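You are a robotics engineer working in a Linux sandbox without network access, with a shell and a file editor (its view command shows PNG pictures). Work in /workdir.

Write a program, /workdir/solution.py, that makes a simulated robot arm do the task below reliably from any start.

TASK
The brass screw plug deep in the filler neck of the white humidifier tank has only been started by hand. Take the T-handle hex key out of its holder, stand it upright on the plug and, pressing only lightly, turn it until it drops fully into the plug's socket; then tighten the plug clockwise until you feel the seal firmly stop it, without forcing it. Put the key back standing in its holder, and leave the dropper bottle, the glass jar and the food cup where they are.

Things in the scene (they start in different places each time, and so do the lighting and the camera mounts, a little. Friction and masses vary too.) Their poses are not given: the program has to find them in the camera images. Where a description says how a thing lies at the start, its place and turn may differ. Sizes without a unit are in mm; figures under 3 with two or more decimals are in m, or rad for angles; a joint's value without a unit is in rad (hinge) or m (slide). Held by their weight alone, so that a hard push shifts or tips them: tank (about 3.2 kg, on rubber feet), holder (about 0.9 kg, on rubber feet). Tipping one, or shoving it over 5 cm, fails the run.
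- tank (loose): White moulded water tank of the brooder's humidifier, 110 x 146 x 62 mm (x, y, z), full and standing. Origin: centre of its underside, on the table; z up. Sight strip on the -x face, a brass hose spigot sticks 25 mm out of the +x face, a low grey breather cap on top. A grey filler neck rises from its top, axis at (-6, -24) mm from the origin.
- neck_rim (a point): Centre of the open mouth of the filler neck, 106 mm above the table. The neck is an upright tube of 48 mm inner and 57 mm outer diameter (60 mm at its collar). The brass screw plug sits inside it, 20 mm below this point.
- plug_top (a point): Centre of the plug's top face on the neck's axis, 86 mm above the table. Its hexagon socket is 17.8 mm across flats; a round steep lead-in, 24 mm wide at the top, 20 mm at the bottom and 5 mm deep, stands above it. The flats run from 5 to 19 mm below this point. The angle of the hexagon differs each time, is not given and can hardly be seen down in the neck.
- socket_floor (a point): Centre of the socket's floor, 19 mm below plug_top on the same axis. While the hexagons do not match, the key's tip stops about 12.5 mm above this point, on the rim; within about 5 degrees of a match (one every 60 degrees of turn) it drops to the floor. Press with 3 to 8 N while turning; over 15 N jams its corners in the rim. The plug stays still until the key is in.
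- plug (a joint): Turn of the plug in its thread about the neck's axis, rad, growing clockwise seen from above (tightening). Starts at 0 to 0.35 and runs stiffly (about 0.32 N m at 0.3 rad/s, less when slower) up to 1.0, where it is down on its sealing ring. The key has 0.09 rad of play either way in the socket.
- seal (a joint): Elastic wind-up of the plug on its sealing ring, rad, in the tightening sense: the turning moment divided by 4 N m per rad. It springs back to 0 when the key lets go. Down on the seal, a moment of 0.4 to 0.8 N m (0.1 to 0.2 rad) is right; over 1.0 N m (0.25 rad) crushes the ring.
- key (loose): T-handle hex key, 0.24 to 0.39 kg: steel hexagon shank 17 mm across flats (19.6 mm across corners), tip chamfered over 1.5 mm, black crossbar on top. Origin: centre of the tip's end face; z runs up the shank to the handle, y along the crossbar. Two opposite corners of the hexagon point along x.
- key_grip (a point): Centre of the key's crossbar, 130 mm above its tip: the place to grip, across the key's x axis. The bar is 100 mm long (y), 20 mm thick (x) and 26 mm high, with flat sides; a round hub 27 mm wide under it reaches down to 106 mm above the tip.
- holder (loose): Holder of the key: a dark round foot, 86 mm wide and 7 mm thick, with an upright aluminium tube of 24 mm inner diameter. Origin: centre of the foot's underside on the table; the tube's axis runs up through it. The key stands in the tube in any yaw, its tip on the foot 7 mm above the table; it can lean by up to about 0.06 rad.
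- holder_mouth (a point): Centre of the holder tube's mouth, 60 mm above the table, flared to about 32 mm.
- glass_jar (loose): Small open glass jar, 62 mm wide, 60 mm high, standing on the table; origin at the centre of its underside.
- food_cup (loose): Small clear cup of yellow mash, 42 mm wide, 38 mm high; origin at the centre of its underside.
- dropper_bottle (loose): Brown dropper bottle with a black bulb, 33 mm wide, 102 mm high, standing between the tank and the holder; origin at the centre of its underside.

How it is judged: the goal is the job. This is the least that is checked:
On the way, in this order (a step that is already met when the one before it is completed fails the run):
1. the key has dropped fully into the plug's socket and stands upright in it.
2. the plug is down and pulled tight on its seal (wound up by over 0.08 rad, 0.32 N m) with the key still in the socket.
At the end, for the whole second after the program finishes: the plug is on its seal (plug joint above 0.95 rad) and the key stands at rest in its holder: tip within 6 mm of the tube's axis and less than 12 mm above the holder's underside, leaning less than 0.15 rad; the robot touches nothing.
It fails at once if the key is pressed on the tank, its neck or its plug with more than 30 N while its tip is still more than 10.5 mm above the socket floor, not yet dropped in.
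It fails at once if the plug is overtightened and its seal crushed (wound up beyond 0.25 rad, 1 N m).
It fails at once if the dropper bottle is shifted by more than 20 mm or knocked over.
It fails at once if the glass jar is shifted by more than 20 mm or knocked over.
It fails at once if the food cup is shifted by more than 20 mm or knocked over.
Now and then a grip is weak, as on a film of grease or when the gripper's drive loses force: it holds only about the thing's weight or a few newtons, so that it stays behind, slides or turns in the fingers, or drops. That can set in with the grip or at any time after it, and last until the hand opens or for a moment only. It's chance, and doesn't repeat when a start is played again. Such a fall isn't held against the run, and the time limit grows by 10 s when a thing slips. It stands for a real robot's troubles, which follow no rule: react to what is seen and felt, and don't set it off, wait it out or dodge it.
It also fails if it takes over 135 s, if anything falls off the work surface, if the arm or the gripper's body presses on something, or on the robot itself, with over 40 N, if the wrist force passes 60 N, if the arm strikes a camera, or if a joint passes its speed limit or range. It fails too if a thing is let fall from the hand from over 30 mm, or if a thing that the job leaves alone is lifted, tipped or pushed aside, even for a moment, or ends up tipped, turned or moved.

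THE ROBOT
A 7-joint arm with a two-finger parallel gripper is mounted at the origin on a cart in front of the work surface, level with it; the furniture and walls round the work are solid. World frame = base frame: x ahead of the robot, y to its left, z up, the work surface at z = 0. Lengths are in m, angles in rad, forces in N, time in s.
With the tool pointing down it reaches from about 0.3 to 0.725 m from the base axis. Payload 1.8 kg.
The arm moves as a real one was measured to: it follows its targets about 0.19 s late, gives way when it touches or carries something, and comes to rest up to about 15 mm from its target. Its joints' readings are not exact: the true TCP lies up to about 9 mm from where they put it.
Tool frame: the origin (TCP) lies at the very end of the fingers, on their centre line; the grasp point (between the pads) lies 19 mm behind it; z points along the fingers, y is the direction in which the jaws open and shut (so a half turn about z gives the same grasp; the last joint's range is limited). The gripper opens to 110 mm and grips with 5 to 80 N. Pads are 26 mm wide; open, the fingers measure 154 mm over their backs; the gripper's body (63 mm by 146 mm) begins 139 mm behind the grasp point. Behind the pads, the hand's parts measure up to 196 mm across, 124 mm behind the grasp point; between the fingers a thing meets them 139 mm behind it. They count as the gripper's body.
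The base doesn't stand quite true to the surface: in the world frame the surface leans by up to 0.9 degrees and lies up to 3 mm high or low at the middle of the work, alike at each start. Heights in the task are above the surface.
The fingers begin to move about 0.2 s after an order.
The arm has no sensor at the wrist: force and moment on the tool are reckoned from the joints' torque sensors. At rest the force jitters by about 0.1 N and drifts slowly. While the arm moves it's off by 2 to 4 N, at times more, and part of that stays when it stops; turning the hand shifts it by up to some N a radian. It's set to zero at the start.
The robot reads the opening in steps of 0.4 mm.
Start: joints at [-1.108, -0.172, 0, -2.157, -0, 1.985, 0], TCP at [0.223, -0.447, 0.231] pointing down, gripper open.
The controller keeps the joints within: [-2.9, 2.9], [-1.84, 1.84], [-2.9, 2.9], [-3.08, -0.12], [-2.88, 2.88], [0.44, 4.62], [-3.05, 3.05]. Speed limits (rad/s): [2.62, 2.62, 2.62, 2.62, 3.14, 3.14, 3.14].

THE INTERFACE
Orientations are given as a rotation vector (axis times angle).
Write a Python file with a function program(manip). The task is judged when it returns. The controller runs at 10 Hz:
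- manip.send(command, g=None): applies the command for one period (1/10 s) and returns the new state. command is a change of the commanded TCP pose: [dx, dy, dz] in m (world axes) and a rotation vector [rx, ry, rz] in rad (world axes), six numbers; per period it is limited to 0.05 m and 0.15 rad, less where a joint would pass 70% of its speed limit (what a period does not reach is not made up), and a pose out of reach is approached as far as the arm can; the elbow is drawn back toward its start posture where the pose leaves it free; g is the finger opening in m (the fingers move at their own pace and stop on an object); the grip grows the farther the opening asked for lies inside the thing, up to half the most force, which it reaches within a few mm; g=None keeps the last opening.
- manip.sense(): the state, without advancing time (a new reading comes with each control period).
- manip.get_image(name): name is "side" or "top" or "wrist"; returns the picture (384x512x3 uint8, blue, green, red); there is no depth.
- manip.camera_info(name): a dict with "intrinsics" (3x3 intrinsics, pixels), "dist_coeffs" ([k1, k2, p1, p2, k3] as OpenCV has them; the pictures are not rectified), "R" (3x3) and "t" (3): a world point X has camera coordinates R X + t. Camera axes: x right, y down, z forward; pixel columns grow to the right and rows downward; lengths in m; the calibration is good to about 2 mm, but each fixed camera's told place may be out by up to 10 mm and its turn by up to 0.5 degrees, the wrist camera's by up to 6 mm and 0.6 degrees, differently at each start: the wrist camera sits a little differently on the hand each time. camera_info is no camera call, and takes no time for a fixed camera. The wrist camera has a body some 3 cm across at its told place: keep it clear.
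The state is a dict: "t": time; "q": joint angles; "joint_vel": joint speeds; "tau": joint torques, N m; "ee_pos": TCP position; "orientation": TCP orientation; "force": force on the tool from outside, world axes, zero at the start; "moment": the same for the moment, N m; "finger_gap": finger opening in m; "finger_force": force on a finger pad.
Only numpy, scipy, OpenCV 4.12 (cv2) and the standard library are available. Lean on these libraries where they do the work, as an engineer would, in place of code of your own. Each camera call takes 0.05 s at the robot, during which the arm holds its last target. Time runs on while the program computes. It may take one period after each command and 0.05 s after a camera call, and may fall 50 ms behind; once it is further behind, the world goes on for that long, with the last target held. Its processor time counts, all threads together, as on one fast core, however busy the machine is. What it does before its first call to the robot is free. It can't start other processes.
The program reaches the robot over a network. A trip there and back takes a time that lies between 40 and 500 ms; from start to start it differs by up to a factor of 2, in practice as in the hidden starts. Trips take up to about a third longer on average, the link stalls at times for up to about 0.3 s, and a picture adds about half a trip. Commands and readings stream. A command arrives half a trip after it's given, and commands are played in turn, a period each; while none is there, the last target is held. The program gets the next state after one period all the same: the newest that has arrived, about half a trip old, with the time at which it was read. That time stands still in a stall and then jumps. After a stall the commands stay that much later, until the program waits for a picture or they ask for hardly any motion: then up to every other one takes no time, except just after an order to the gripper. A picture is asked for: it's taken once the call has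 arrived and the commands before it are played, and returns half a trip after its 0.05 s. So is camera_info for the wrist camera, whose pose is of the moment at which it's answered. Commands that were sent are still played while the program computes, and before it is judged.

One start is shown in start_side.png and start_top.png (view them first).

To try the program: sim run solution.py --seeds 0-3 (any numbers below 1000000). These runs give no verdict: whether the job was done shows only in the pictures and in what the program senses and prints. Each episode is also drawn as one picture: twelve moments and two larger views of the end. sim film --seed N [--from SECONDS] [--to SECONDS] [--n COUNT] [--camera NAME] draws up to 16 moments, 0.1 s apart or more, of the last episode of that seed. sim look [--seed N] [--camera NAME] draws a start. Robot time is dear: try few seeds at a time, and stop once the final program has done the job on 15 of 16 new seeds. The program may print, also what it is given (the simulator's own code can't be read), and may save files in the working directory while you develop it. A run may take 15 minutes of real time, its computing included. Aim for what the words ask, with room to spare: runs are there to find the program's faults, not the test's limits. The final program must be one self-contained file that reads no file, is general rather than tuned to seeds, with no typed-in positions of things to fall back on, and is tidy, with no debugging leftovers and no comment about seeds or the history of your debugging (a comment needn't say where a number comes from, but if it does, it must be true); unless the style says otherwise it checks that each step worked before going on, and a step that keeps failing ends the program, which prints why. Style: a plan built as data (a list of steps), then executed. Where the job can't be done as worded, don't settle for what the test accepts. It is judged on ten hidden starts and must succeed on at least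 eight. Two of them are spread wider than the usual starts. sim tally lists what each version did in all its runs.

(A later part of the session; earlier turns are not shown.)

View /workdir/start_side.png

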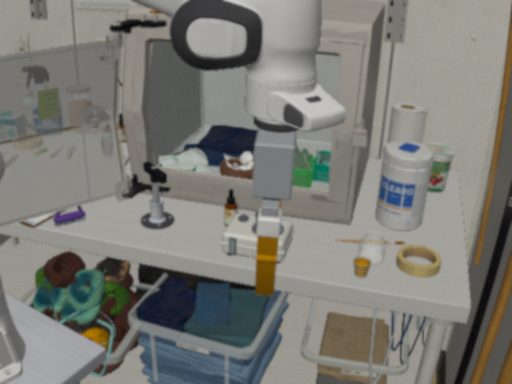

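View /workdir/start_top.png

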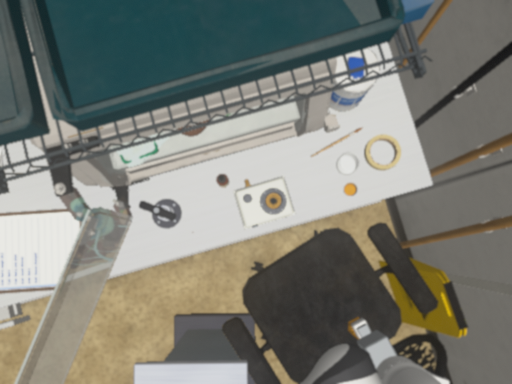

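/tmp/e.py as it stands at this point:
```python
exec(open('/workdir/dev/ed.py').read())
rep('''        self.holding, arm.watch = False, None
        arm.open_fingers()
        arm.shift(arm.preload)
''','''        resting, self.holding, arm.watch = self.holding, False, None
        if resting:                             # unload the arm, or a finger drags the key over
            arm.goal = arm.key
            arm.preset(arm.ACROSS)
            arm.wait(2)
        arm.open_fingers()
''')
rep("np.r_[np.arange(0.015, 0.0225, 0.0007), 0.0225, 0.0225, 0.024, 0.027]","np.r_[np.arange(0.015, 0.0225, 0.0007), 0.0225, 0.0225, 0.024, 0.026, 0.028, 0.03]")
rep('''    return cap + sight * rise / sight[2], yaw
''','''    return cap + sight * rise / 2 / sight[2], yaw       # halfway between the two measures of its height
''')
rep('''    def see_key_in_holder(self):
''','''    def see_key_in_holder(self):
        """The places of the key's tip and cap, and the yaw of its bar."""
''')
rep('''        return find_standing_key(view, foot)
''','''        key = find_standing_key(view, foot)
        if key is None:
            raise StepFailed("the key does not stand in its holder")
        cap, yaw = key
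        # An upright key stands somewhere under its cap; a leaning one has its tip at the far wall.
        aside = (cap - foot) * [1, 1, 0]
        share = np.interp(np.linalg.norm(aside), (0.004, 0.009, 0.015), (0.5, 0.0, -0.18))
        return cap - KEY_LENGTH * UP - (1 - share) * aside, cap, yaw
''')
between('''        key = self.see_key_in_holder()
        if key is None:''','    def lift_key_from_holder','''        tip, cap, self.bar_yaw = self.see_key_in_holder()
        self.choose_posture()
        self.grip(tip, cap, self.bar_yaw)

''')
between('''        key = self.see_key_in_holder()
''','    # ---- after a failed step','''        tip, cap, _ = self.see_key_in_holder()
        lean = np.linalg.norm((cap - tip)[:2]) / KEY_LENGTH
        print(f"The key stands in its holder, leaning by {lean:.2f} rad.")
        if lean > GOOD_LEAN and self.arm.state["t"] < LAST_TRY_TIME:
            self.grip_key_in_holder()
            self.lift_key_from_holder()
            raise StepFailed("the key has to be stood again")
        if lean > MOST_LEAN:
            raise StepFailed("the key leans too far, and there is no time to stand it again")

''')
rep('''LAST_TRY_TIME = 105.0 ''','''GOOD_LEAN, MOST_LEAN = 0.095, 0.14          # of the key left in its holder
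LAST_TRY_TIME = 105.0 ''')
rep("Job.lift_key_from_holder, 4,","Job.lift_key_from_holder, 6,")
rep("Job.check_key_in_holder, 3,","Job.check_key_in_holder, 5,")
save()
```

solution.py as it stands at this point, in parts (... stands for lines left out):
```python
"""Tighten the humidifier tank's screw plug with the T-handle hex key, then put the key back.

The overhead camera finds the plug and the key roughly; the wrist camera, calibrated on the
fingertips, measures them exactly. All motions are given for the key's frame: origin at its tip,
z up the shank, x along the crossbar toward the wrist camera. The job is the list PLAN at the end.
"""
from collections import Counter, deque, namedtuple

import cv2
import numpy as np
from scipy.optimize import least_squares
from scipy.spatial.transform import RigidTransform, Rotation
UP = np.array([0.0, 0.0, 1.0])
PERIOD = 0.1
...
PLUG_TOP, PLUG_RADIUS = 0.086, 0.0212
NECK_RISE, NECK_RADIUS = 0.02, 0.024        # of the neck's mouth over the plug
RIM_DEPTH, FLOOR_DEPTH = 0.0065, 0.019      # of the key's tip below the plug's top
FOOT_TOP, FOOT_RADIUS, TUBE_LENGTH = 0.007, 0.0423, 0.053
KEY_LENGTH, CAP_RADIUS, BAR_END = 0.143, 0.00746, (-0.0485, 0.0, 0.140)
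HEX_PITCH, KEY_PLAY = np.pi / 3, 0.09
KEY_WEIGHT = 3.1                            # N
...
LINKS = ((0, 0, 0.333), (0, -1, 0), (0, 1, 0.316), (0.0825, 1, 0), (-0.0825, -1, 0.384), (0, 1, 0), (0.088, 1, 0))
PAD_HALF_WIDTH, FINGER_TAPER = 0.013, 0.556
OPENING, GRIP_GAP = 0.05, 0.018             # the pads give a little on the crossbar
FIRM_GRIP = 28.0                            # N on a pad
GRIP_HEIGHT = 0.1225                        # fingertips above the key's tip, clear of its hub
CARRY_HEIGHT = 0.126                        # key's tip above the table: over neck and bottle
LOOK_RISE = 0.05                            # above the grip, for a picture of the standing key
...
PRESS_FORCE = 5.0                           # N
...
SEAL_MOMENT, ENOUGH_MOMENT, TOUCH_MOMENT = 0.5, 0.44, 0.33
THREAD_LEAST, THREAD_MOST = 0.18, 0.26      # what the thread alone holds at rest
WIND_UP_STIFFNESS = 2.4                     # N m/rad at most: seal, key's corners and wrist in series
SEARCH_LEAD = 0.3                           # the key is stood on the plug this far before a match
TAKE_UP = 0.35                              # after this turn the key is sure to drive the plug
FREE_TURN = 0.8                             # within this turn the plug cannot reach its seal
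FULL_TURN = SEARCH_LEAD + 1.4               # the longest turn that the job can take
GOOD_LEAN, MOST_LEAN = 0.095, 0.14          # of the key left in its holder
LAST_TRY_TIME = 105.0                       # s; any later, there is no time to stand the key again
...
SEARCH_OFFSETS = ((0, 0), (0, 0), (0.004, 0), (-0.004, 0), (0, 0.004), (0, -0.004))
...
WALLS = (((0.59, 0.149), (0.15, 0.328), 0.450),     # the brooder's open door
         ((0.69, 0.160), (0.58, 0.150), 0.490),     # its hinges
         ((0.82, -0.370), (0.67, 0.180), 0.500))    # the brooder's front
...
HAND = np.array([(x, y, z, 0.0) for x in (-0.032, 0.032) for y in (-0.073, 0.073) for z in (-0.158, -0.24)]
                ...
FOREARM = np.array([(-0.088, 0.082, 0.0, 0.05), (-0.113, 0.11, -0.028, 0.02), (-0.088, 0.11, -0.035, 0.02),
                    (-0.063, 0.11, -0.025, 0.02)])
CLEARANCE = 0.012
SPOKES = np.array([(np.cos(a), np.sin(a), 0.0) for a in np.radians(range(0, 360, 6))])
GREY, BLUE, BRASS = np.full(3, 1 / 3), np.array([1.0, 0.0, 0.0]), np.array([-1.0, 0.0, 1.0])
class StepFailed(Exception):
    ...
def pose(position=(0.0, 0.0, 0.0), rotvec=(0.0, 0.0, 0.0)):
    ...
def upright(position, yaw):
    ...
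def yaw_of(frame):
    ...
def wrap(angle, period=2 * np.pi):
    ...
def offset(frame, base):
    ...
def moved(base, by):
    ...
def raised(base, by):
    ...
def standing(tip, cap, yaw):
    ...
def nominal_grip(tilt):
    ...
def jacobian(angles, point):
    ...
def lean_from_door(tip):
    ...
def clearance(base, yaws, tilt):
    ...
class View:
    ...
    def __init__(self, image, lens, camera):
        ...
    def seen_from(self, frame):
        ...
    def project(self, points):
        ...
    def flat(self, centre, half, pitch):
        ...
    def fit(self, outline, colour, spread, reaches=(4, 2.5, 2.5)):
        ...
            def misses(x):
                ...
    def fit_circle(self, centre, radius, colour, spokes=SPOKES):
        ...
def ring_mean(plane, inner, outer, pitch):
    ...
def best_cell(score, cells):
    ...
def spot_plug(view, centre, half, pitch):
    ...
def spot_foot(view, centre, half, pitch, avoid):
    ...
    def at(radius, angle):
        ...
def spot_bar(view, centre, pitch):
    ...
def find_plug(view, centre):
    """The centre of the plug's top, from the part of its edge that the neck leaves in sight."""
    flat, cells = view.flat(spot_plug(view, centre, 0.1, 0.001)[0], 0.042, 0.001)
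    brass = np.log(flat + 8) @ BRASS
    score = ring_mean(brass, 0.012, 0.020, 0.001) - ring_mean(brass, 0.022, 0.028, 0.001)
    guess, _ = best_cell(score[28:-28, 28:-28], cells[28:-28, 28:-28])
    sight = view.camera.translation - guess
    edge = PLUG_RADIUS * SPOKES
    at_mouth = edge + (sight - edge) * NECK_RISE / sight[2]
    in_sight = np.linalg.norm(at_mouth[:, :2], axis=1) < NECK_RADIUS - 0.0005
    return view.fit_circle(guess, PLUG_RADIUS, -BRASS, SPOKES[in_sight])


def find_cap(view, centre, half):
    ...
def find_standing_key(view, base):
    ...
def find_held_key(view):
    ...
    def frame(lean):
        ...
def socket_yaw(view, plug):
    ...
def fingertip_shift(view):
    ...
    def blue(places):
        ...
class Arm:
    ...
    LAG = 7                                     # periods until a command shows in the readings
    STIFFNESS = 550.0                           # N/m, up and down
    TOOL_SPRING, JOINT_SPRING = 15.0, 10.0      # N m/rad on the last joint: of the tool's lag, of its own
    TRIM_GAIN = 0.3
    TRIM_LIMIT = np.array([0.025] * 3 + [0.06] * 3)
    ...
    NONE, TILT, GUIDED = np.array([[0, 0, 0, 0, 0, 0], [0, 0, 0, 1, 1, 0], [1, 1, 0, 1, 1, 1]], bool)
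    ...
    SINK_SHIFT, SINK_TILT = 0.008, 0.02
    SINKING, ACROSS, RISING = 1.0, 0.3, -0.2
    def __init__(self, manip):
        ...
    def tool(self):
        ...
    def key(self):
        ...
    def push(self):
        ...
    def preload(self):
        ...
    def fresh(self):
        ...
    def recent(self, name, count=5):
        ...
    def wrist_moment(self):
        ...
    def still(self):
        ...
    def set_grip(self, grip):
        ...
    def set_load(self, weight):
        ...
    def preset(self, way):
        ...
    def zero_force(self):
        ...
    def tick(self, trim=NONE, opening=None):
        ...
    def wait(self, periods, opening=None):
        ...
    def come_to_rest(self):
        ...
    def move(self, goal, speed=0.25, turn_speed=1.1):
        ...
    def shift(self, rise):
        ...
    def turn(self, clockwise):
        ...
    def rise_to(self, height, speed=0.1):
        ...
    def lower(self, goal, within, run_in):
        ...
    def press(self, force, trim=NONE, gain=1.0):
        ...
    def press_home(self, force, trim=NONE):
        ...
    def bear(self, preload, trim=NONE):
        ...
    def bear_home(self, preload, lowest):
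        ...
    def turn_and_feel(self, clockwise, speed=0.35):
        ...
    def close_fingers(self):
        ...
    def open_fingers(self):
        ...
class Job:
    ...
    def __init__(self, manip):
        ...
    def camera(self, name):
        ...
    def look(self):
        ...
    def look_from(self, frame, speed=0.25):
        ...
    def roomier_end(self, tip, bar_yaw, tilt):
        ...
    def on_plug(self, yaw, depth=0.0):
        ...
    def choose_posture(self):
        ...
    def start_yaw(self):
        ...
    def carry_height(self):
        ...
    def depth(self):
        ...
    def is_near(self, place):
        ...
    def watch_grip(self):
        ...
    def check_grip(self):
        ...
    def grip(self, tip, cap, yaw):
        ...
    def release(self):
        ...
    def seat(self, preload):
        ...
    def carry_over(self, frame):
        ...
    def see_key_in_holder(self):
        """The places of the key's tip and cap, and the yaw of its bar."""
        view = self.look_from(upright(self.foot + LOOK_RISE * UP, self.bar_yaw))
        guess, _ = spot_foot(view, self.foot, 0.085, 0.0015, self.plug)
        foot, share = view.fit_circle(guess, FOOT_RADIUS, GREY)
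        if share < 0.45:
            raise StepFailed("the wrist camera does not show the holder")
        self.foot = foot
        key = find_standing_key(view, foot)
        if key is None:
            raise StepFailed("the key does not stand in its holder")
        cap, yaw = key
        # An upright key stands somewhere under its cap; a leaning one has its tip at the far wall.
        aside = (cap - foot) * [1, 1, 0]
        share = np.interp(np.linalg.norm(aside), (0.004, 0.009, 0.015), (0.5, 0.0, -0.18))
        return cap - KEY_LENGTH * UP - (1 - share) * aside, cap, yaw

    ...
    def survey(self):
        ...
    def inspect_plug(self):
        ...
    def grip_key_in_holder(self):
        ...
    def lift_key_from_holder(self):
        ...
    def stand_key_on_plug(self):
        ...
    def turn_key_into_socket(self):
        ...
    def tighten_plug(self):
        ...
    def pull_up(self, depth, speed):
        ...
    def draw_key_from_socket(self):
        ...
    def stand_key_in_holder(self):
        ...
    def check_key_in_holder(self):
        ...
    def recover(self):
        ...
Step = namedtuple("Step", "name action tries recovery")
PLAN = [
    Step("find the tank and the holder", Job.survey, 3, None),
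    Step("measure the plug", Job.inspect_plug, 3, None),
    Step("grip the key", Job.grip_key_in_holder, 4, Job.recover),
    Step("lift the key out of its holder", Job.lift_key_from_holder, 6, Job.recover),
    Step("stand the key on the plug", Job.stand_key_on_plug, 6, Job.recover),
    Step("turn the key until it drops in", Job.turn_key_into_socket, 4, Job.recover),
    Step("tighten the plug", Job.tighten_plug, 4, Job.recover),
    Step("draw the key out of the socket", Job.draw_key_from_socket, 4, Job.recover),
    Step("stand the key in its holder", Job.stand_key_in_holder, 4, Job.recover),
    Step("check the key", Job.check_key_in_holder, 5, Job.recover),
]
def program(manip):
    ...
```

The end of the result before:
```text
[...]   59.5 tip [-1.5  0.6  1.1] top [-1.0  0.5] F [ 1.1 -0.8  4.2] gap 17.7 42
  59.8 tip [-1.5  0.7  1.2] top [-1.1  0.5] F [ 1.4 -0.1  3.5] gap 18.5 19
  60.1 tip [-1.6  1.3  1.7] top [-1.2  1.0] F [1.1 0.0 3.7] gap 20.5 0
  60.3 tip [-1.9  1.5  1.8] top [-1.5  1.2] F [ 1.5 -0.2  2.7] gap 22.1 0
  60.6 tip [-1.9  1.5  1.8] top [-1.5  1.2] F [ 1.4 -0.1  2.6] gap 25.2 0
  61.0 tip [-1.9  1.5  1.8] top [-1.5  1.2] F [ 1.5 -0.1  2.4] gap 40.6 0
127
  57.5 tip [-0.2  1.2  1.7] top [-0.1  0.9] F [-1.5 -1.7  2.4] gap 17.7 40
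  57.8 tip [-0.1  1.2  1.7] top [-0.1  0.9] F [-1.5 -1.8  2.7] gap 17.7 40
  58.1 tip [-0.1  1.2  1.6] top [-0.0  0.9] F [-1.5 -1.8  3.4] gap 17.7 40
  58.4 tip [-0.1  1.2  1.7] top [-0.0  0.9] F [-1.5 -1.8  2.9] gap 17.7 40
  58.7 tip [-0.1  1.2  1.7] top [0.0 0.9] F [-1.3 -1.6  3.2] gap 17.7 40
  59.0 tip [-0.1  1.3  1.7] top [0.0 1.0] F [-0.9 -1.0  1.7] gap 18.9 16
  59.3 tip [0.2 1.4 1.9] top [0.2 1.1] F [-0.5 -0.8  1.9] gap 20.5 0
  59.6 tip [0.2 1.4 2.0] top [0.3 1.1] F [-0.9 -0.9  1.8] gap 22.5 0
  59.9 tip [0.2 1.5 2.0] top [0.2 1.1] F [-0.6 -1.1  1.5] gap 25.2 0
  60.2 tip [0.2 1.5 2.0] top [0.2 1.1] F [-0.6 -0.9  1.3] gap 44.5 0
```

```bash
cd /workdir && cat > /tmp/e.py <<'E'
exec(open('/workdir/dev/ed.py').read())
rep('''        share = np.interp(np.linalg.norm(aside), (0.004, 0.009, 0.015), (0.5, 0.0, -0.18))
        return cap - KEY_LENGTH * UP - (1 - share) * aside, cap, yaw
''','''        lean = aside * np.interp(np.linalg.norm(aside), (0.004, 0.009, 0.015), (0.5, 1.0, 1.18))
        return cap - KEY_LENGTH * UP - lean, cap, yaw
''')
rep("fingertips, measures them exactly.","fingertips, measures them closely.")
rep('''    """The centre of the plug's top, from the part of its edge that the neck leaves in sight."""''','''    """The centre of the plug's top, from the edge that the neck leaves in sight, and the share of it seen."""''')
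save()
E
python3 /tmp/e.py; awk 'length>120' solution.py; sed -n '/^def spot_plug/,/^class Arm/p' solution.py; grep -n -i "seed\|debug\|open(" solution.py; wc -l solution.py; md5sum solution.py; sim run solution.py --seeds 130-133 | grep -v " s  "
```

```text
def spot_plug(view, centre, half, pitch):
    """A brass ring with a dark middle, in a grey neck, on the white tank."""
    flat, cells = view.flat(centre, half, pitch)
    flat = np.log(flat + 8)
    red, brass, grey = flat[..., 2], flat[..., 2] - flat[..., 0], flat.mean(2)
    return best_cell(np.minimum.reduce([
        ring_mean(brass, 0.012, 0.020, pitch) - ring_mean(brass, 0.027, 0.036, pitch),
        ring_mean(red, 0.013, 0.020, pitch) - ring_mean(red, 0.0, 0.007, pitch),
        ring_mean(grey, 0.040, 0.047, pitch) - ring_mean(grey, 0.025, 0.034, pitch)]), cells)


def spot_foot(view, centre, half, pitch, avoid):
    """The holder's foot, away from the point avoid: darker than the table most of the way round."""
    flat, cells = view.flat(centre, half, pitch)
    grey = np.log(flat.mean(2) + 8)

    def at(radius, angle):
        shift = np.float32([[1, 0, -radius * np.cos(angle) / pitch], [0, 1, -radius * np.sin(angle) / pitch]])
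        return cv2.warpAffine(grey, shift, grey.shape, borderMode=cv2.BORDER_REPLICATE)

    rises = [at(FOOT_RADIUS + 2 * pitch, a) - at(FOOT_RADIUS - 1.5 * pitch, a) for a in np.arange(16) * np.pi / 8]
    score = np.sort(np.clip(rises, -0.5, 0.6), axis=0)[2:12].mean(0)
    score[np.linalg.norm((cells - avoid)[..., :2], axis=2) < 0.07] = -1
    return best_cell(score, cells)


def spot_bar(view, centre, pitch):
    """The key's black crossbar near centre: its middle, its yaw (either way round), its contrast."""
    flat, cells = view.flat(centre, 0.084, pitch)
    grey = np.log(flat.mean(2) + 8)
    n = round(0.06 / pitch)
    x, y = np.meshgrid(*[np.arange(-n, n + 1) * pitch] * 2)
    found = []
    for yaw in np.radians(np.arange(0, 180, 2.5)):
        along, across = np.abs(x * np.cos(yaw) + y * np.sin(yaw)), np.abs(y * np.cos(yaw) - x * np.sin(yaw))
        bar = (along > 0.010) & (along < 0.049) & (across < 0.009)
        round_it = (along > 0.015) & (along < 0.057) & (across < 0.018) & ((along > 0.052) | (across > 0.012))
        mask = (round_it / round_it.sum() - bar / bar.sum()).astype(np.float32)
        middle, score = best_cell(cv2.matchTemplate(grey, mask, cv2.TM_CCORR), cells[n:-n, n:-n])
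        found.append((middle, yaw, score))
    return max(found, key=lambda entry: entry[2])


def find_plug(view, centre):
    """The centre of the plug's top, from the edge that the neck leaves in sight, and the share of it seen."""
    flat, cells = view.flat(spot_plug(view, centre, 0.1, 0.001)[0], 0.042, 0.001)
    brass = np.log(flat + 8) @ BRASS
    score = ring_mean(brass, 0.012, 0.020, 0.001) - ring_mean(brass, 0.022, 0.028, 0.001)
    guess, _ = best_cell(score[28:-28, 28:-28], cells[28:-28, 28:-28])
    sight = view.camera.translation - guess
    edge = PLUG_RADIUS * SPOKES
    at_mouth = edge + (sight - edge) * NECK_RISE / sight[2]
    in_sight = np.linalg.norm(at_mouth[:, :2], axis=1) < NECK_RADIUS - 0.0005
    return view.fit_circle(guess, PLUG_RADIUS, -BRASS, SPOKES[in_sight])


def find_cap(view, centre, half):
    """The bright cap in the middle of the crossbar's top: its centre and the share of it seen."""
    flat, cells = view.flat(centre, half + 0.012, 0.001)
    grey = np.log(flat.mean(2) + 8)
    score = ring_mean(grey, 0.0, 0.006, 0.001) - ring_mean(grey, 0.0085, 0.0105, 0.001)
    guess, _ = best_cell(score[12:-12, 12:-12], cells[12:-12, 12:-12])
    return view.fit_circle(guess, CAP_RADIUS, -GREY)


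def find_standing_key(view, base):
    """The cap's place and the bar's yaw of a key that stands at base, or None."""
    middle, yaw, contrast = spot_bar(view, base + (KEY_LENGTH - 0.008) * UP, 0.0015)
    cap, share = find_cap(view, middle + 0.008 * UP, 0.008)
    rise = base[2] + KEY_LENGTH - cap[2]
    if contrast < 0.15 or share < 0.7 or abs(rise) > 0.007:
        return None
    sight = cap - view.camera.translation
    return cap + sight * rise / 2 / sight[2], yaw       # halfway between the two measures of its height


def find_held_key(view):
    """The held key's frame, from its cap and the far end of its bar, in the frame where it was."""
    cap, share = find_cap(view, KEY_LENGTH * UP, 0.014)
    if share < 0.7:
        return None
    end = np.array(BAR_END) + np.outer(np.linspace(-0.0045, 0.0045, 11), (0, 1, 0))

    def frame(lean):
        return pose((cap[0], 0.0, cap[2]), (0.0, lean, 0.0)) * pose(-KEY_LENGTH * UP)

    (lean,), share = view.fit(lambda x: (frame(x[0]).apply(end), np.tile((0, -1, 0), (len(end), 1))),
                              GREY, (0.1,), (10, 4, 2.5))
    return frame(lean if share > 0.8 else 0.0)


def socket_yaw(view, plug):
    """The likeliest yaw of the key for a match: the sixfold direction of the edges in the socket."""
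    flat, cells = view.flat(plug - 0.012 * UP, 0.013, 0.0005)
    slope_y, slope_x = np.gradient(flat[..., 2])
    inside = np.linalg.norm((cells - plug)[..., :2], axis=2) < 0.011
    slope = (slope_x + 1j * slope_y)[inside]
    return np.angle(np.sum(np.abs(slope) ** 2 * np.exp(6j * np.angle(slope)))) / 6


def fingertip_shift(view):
    """How far the open fingertips show from their true place, for a view in the tool frame."""
    points, tangents = [], []
    for side in (-1, 1):
        pad = side * OPENING / 2
        for x, back in zip(np.linspace(-0.008, 0.009, 12), np.linspace(0.005, 0.022, 12)):
            points += [(x, pad, 0.0), (PAD_HALF_WIDTH, pad + side * FINGER_TAPER * back, -back)]
            tangents += [(-side, 0.0, 0.0), (0.0, -FINGER_TAPER, side)]
    points, tangents = np.array(points), np.array(tangents)
    outward = np.cross(UP, tangents)
    outward *= 0.0015 / np.linalg.norm(outward, axis=1, keepdims=True)
    shifts = np.array([(x, y, 0.0) for x in np.arange(-10, 11) for y in np.arange(-10, 11)]) * 0.001

    def blue(places):
        pixels = view.project(places + shifts[:, None]).reshape(len(shifts), -1, 2).astype(np.float32)
        return np.log(cv2.remap(view.image, pixels, None, cv2.INTER_LINEAR)[..., 0] + 15)

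    rough = shifts[(blue(points + outward) - blue(points - outward)).mean(1).argmax()]
    shift, share = view.fit(lambda x: (points + rough + x, tangents), BLUE, (0.005, 0.005, 0.005))
    return rough + shift, share


# ---------------------------------------------------------------- moving

class Arm:
957 solution.py
35dd2068fdadd1485f0da0b6b49d3245  solution.py
seed 130: ran (69.46 s, 0.38 s of it while the program computed)
  peaks (forces smoothed over 0.04 s; joint_speed as a share of its limit): {'wrist_N': 3.91, 'joint_speed': 0.32}
  printed:
    The key has dropped 10.8 mm onto the socket's floor.
    Tightened to 0.43 N m.
    The key stands in its holder, leaning by 0.01 rad.
    The plug is tight and the key is back in its holder.
seed 131: ran (64.73 s, 0.42 s of it while the program computed)
  peaks (forces smoothed over 0.04 s; joint_speed as a share of its limit): {'wrist_N': 3.16, 'joint_speed': 0.39}
  printed:
    The key has dropped 11.7 mm onto the socket's floor.
    Tightened to 0.47 N m.
    The key stands in its holder, leaning by 0.00 rad.
    The plug is tight and the key is back in its holder.
seed 132: ran (64.02 s, 0.4 s of it while the program computed)
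  peaks (forces smoothed over 0.04 s; joint_speed as a share of its limit): {'wrist_N': 5.0, 'joint_speed': 0.36}
  printed:
    The key has dropped 12.1 mm onto the socket's floor.
    Tightened to 0.44 N m.
    The key stands in its holder, leaning by 0.00 rad.
    The plug is tight and the key is back in its holder.
seed 133: ran (66.88 s, 0.4 s of it while the program computed)
  peaks (forces smoothed over 0.04 s; joint_speed as a share of its limit): {'wrist_N': 3.79, 'joint_speed': 0.25}
  printed:
    The key has dropped 11.9 mm onto the socket's floor.
    Tightened to 0.46 N m.
    The key stands in its holder, leaning by 0.02 rad.
    The plug is tight and the key is back in its holder.
seed 130 drawn, picture: /workdir/pics/film_58_130.png
seed 131 drawn, picture: /workdir/pics/film_58_131.png
seed 132 drawn, picture: /workdir/pics/film_58_132.png
seed 133 drawn, picture: /workdir/pics/film_58_133.png
4 run
```

```bash
cd /workdir && sim run solution.py --seeds 134-137 | grep -v " s  "
```

```text
seed 134: ran (66.29 s, 0.43 s of it while the program computed)
  peaks (forces smoothed over 0.04 s; joint_speed as a share of its limit): {'wrist_N': 3.84, 'joint_speed': 0.44}
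  printed:
    The key has dropped 11.5 mm onto the socket's floor.
    Tightened to 0.41 N m.
    The key stands in its holder, leaning by 0.01 rad.
    The plug is tight and the key is back in its holder.
seed 135: ran (61.52 s, 0.45 s of it while the program computed)
  peaks (forces smoothed over 0.04 s; joint_speed as a share of its limit): {'wrist_N': 3.6, 'joint_speed': 0.23}
  printed:
    The key has dropped 12.3 mm onto the socket's floor.
    Tightened to 0.47 N m.
    The key stands in its holder, leaning by 0.00 rad.
    The plug is tight and the key is back in its holder.
seed 136: ran (63.33 s, 0.44 s of it while the program computed)
  peaks (forces smoothed over 0.04 s; joint_speed as a share of its limit): {'wrist_N': 3.94, 'joint_speed': 0.25}
  printed:
    The key has dropped 12.1 mm onto the socket's floor.
    Tightened to 0.47 N m.
    The key stands in its holder, leaning by 0.00 rad.
    The plug is tight and the key is back in its holder.
seed 137: ran (78.09 s, 0.76 s of it while the program computed)
  peaks (forces smoothed over 0.04 s; joint_speed as a share of its limit): {'wrist_N': 4.24, 'joint_speed': 0.27}
  printed:
    The key has dropped 12.2 mm onto the socket's floor.
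    Tightened to 0.46 N m.
    The key has slipped in the fingers.
    Could not check the key: the key does not stand in its holder.
    Could not check the key: the key does not stand in its holder.
    Could not check the key: the key does not stand in its holder.
    Could not check the key: the key does not stand in its holder.
    Could not check the key: the key does not stand in its holder.
    Giving up after 5 tries.
seed 134 drawn, picture: /workdir/pics/film_62_134.png
seed 135 drawn, picture: /workdir/pics/film_62_135.png
seed 136 drawn, picture: /workdir/pics/film_62_136.png
seed 137 drawn, picture: /workdir/pics/film_62_137.png
4 run
```

View /workdir/pics/film_62_137.png

```bash
cd /workdir && sim film --seed 137 --from 44 --to 62 --n 16 --camera wrist; sim tally | tail -3
```

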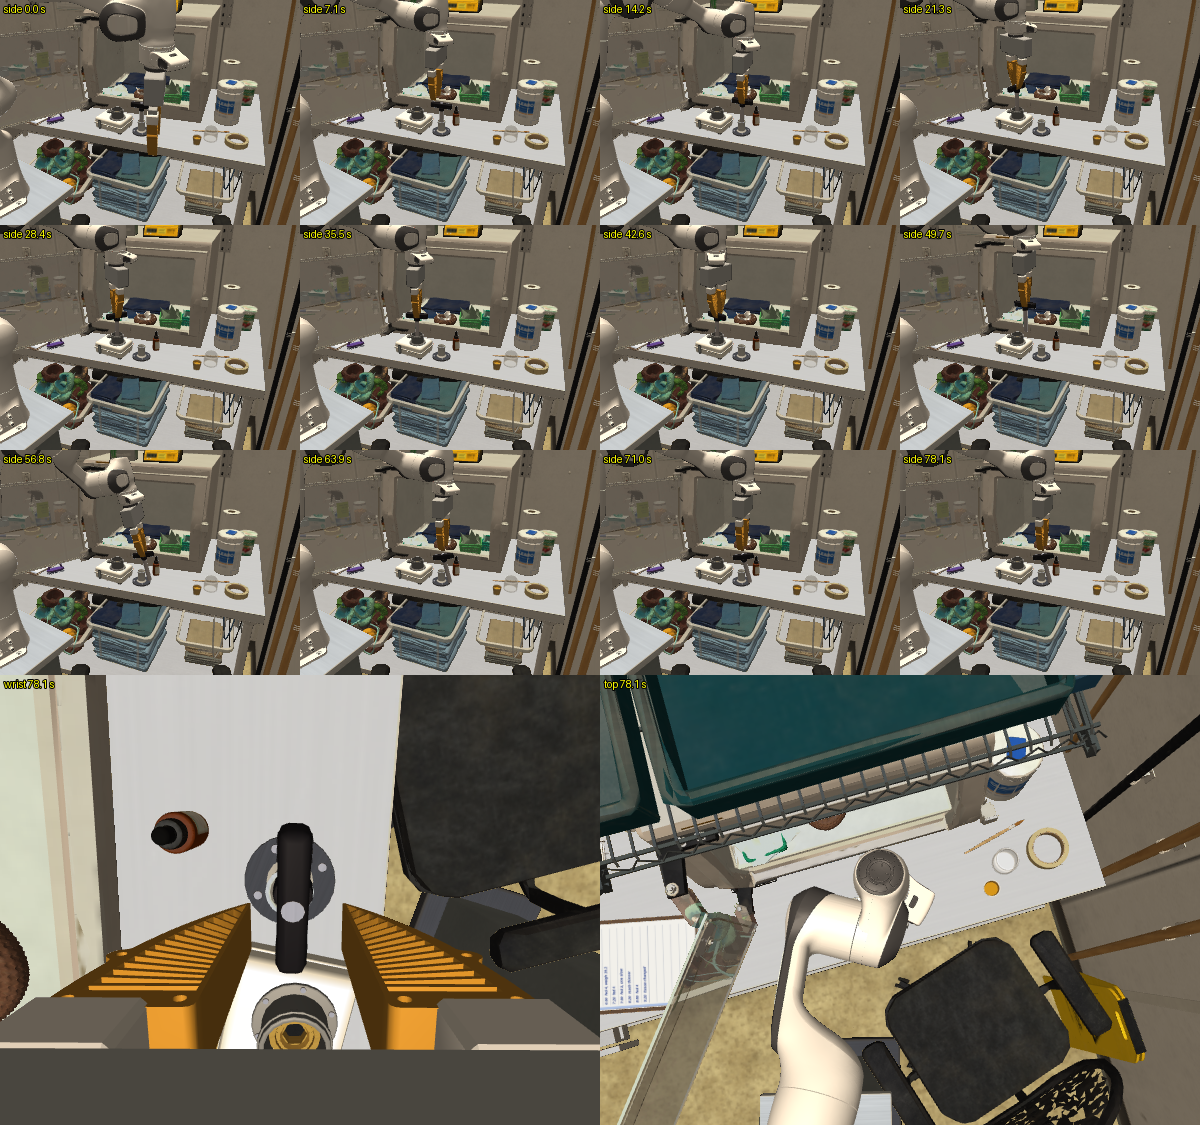

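```text
picture: /workdir/pics/part_14_137.png
version 21, dev/rec.py: 1 runs, on seeds 125; peak wrist force 4 N, highest fall 0 mm, largest shift of a thing to be left alone 0 mm
version 22, dev/rec.py: 2 runs, on seeds 125,127; peak wrist force 5 N, highest fall 0 mm, largest shift of a thing to be left alone 0 mm
version 23, solution.py as it stands: 8 runs, on seeds 130-137; peak wrist force 5 N, highest fall 0 mm, largest shift of a thing to be left alone 0 mm
```

View /workdir/pics/part_14_137.png

```bash
cd /workdir && sim film --seed 137 --from 50 --to 61 --n 4 --camera side
```

View /workdir/pics/part_15_137.png

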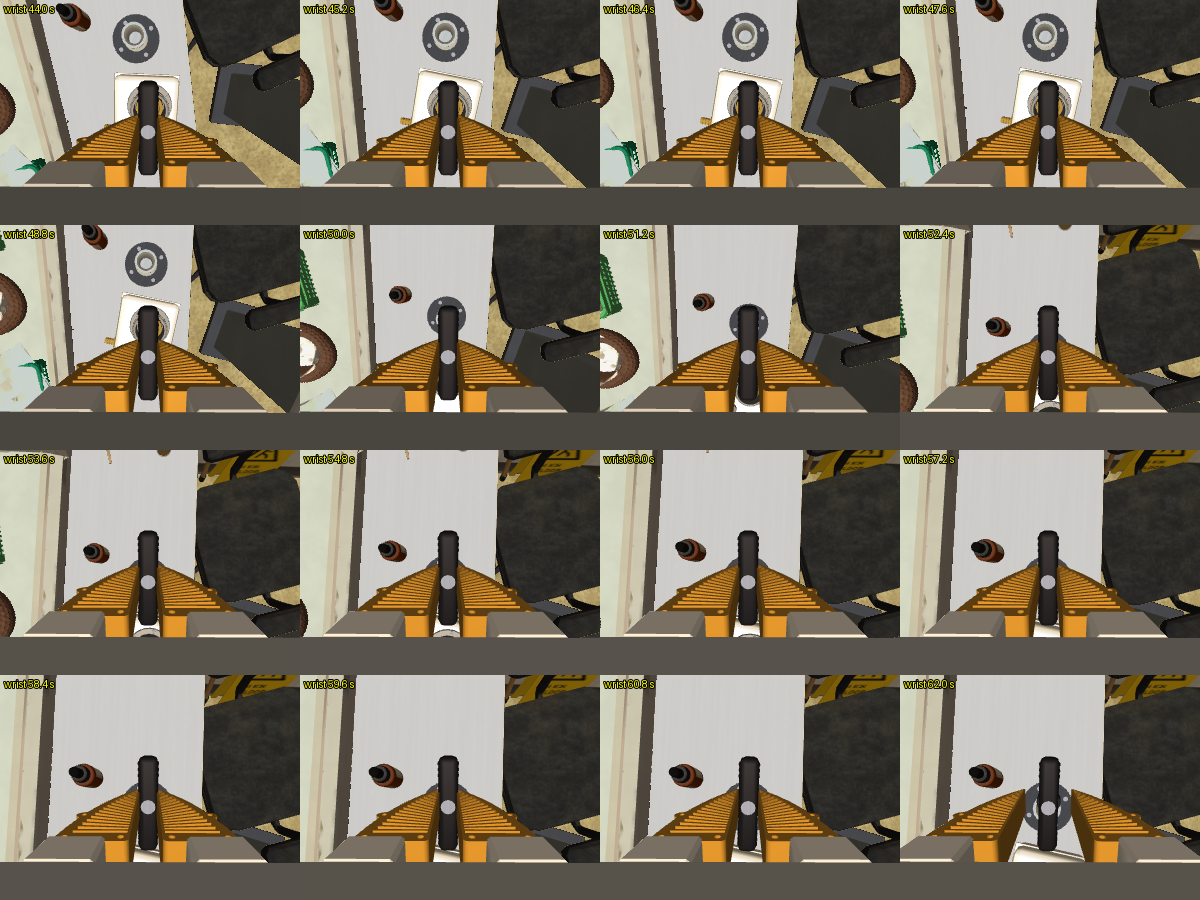

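```text
picture: /workdir/pics/part_15_137.png
```

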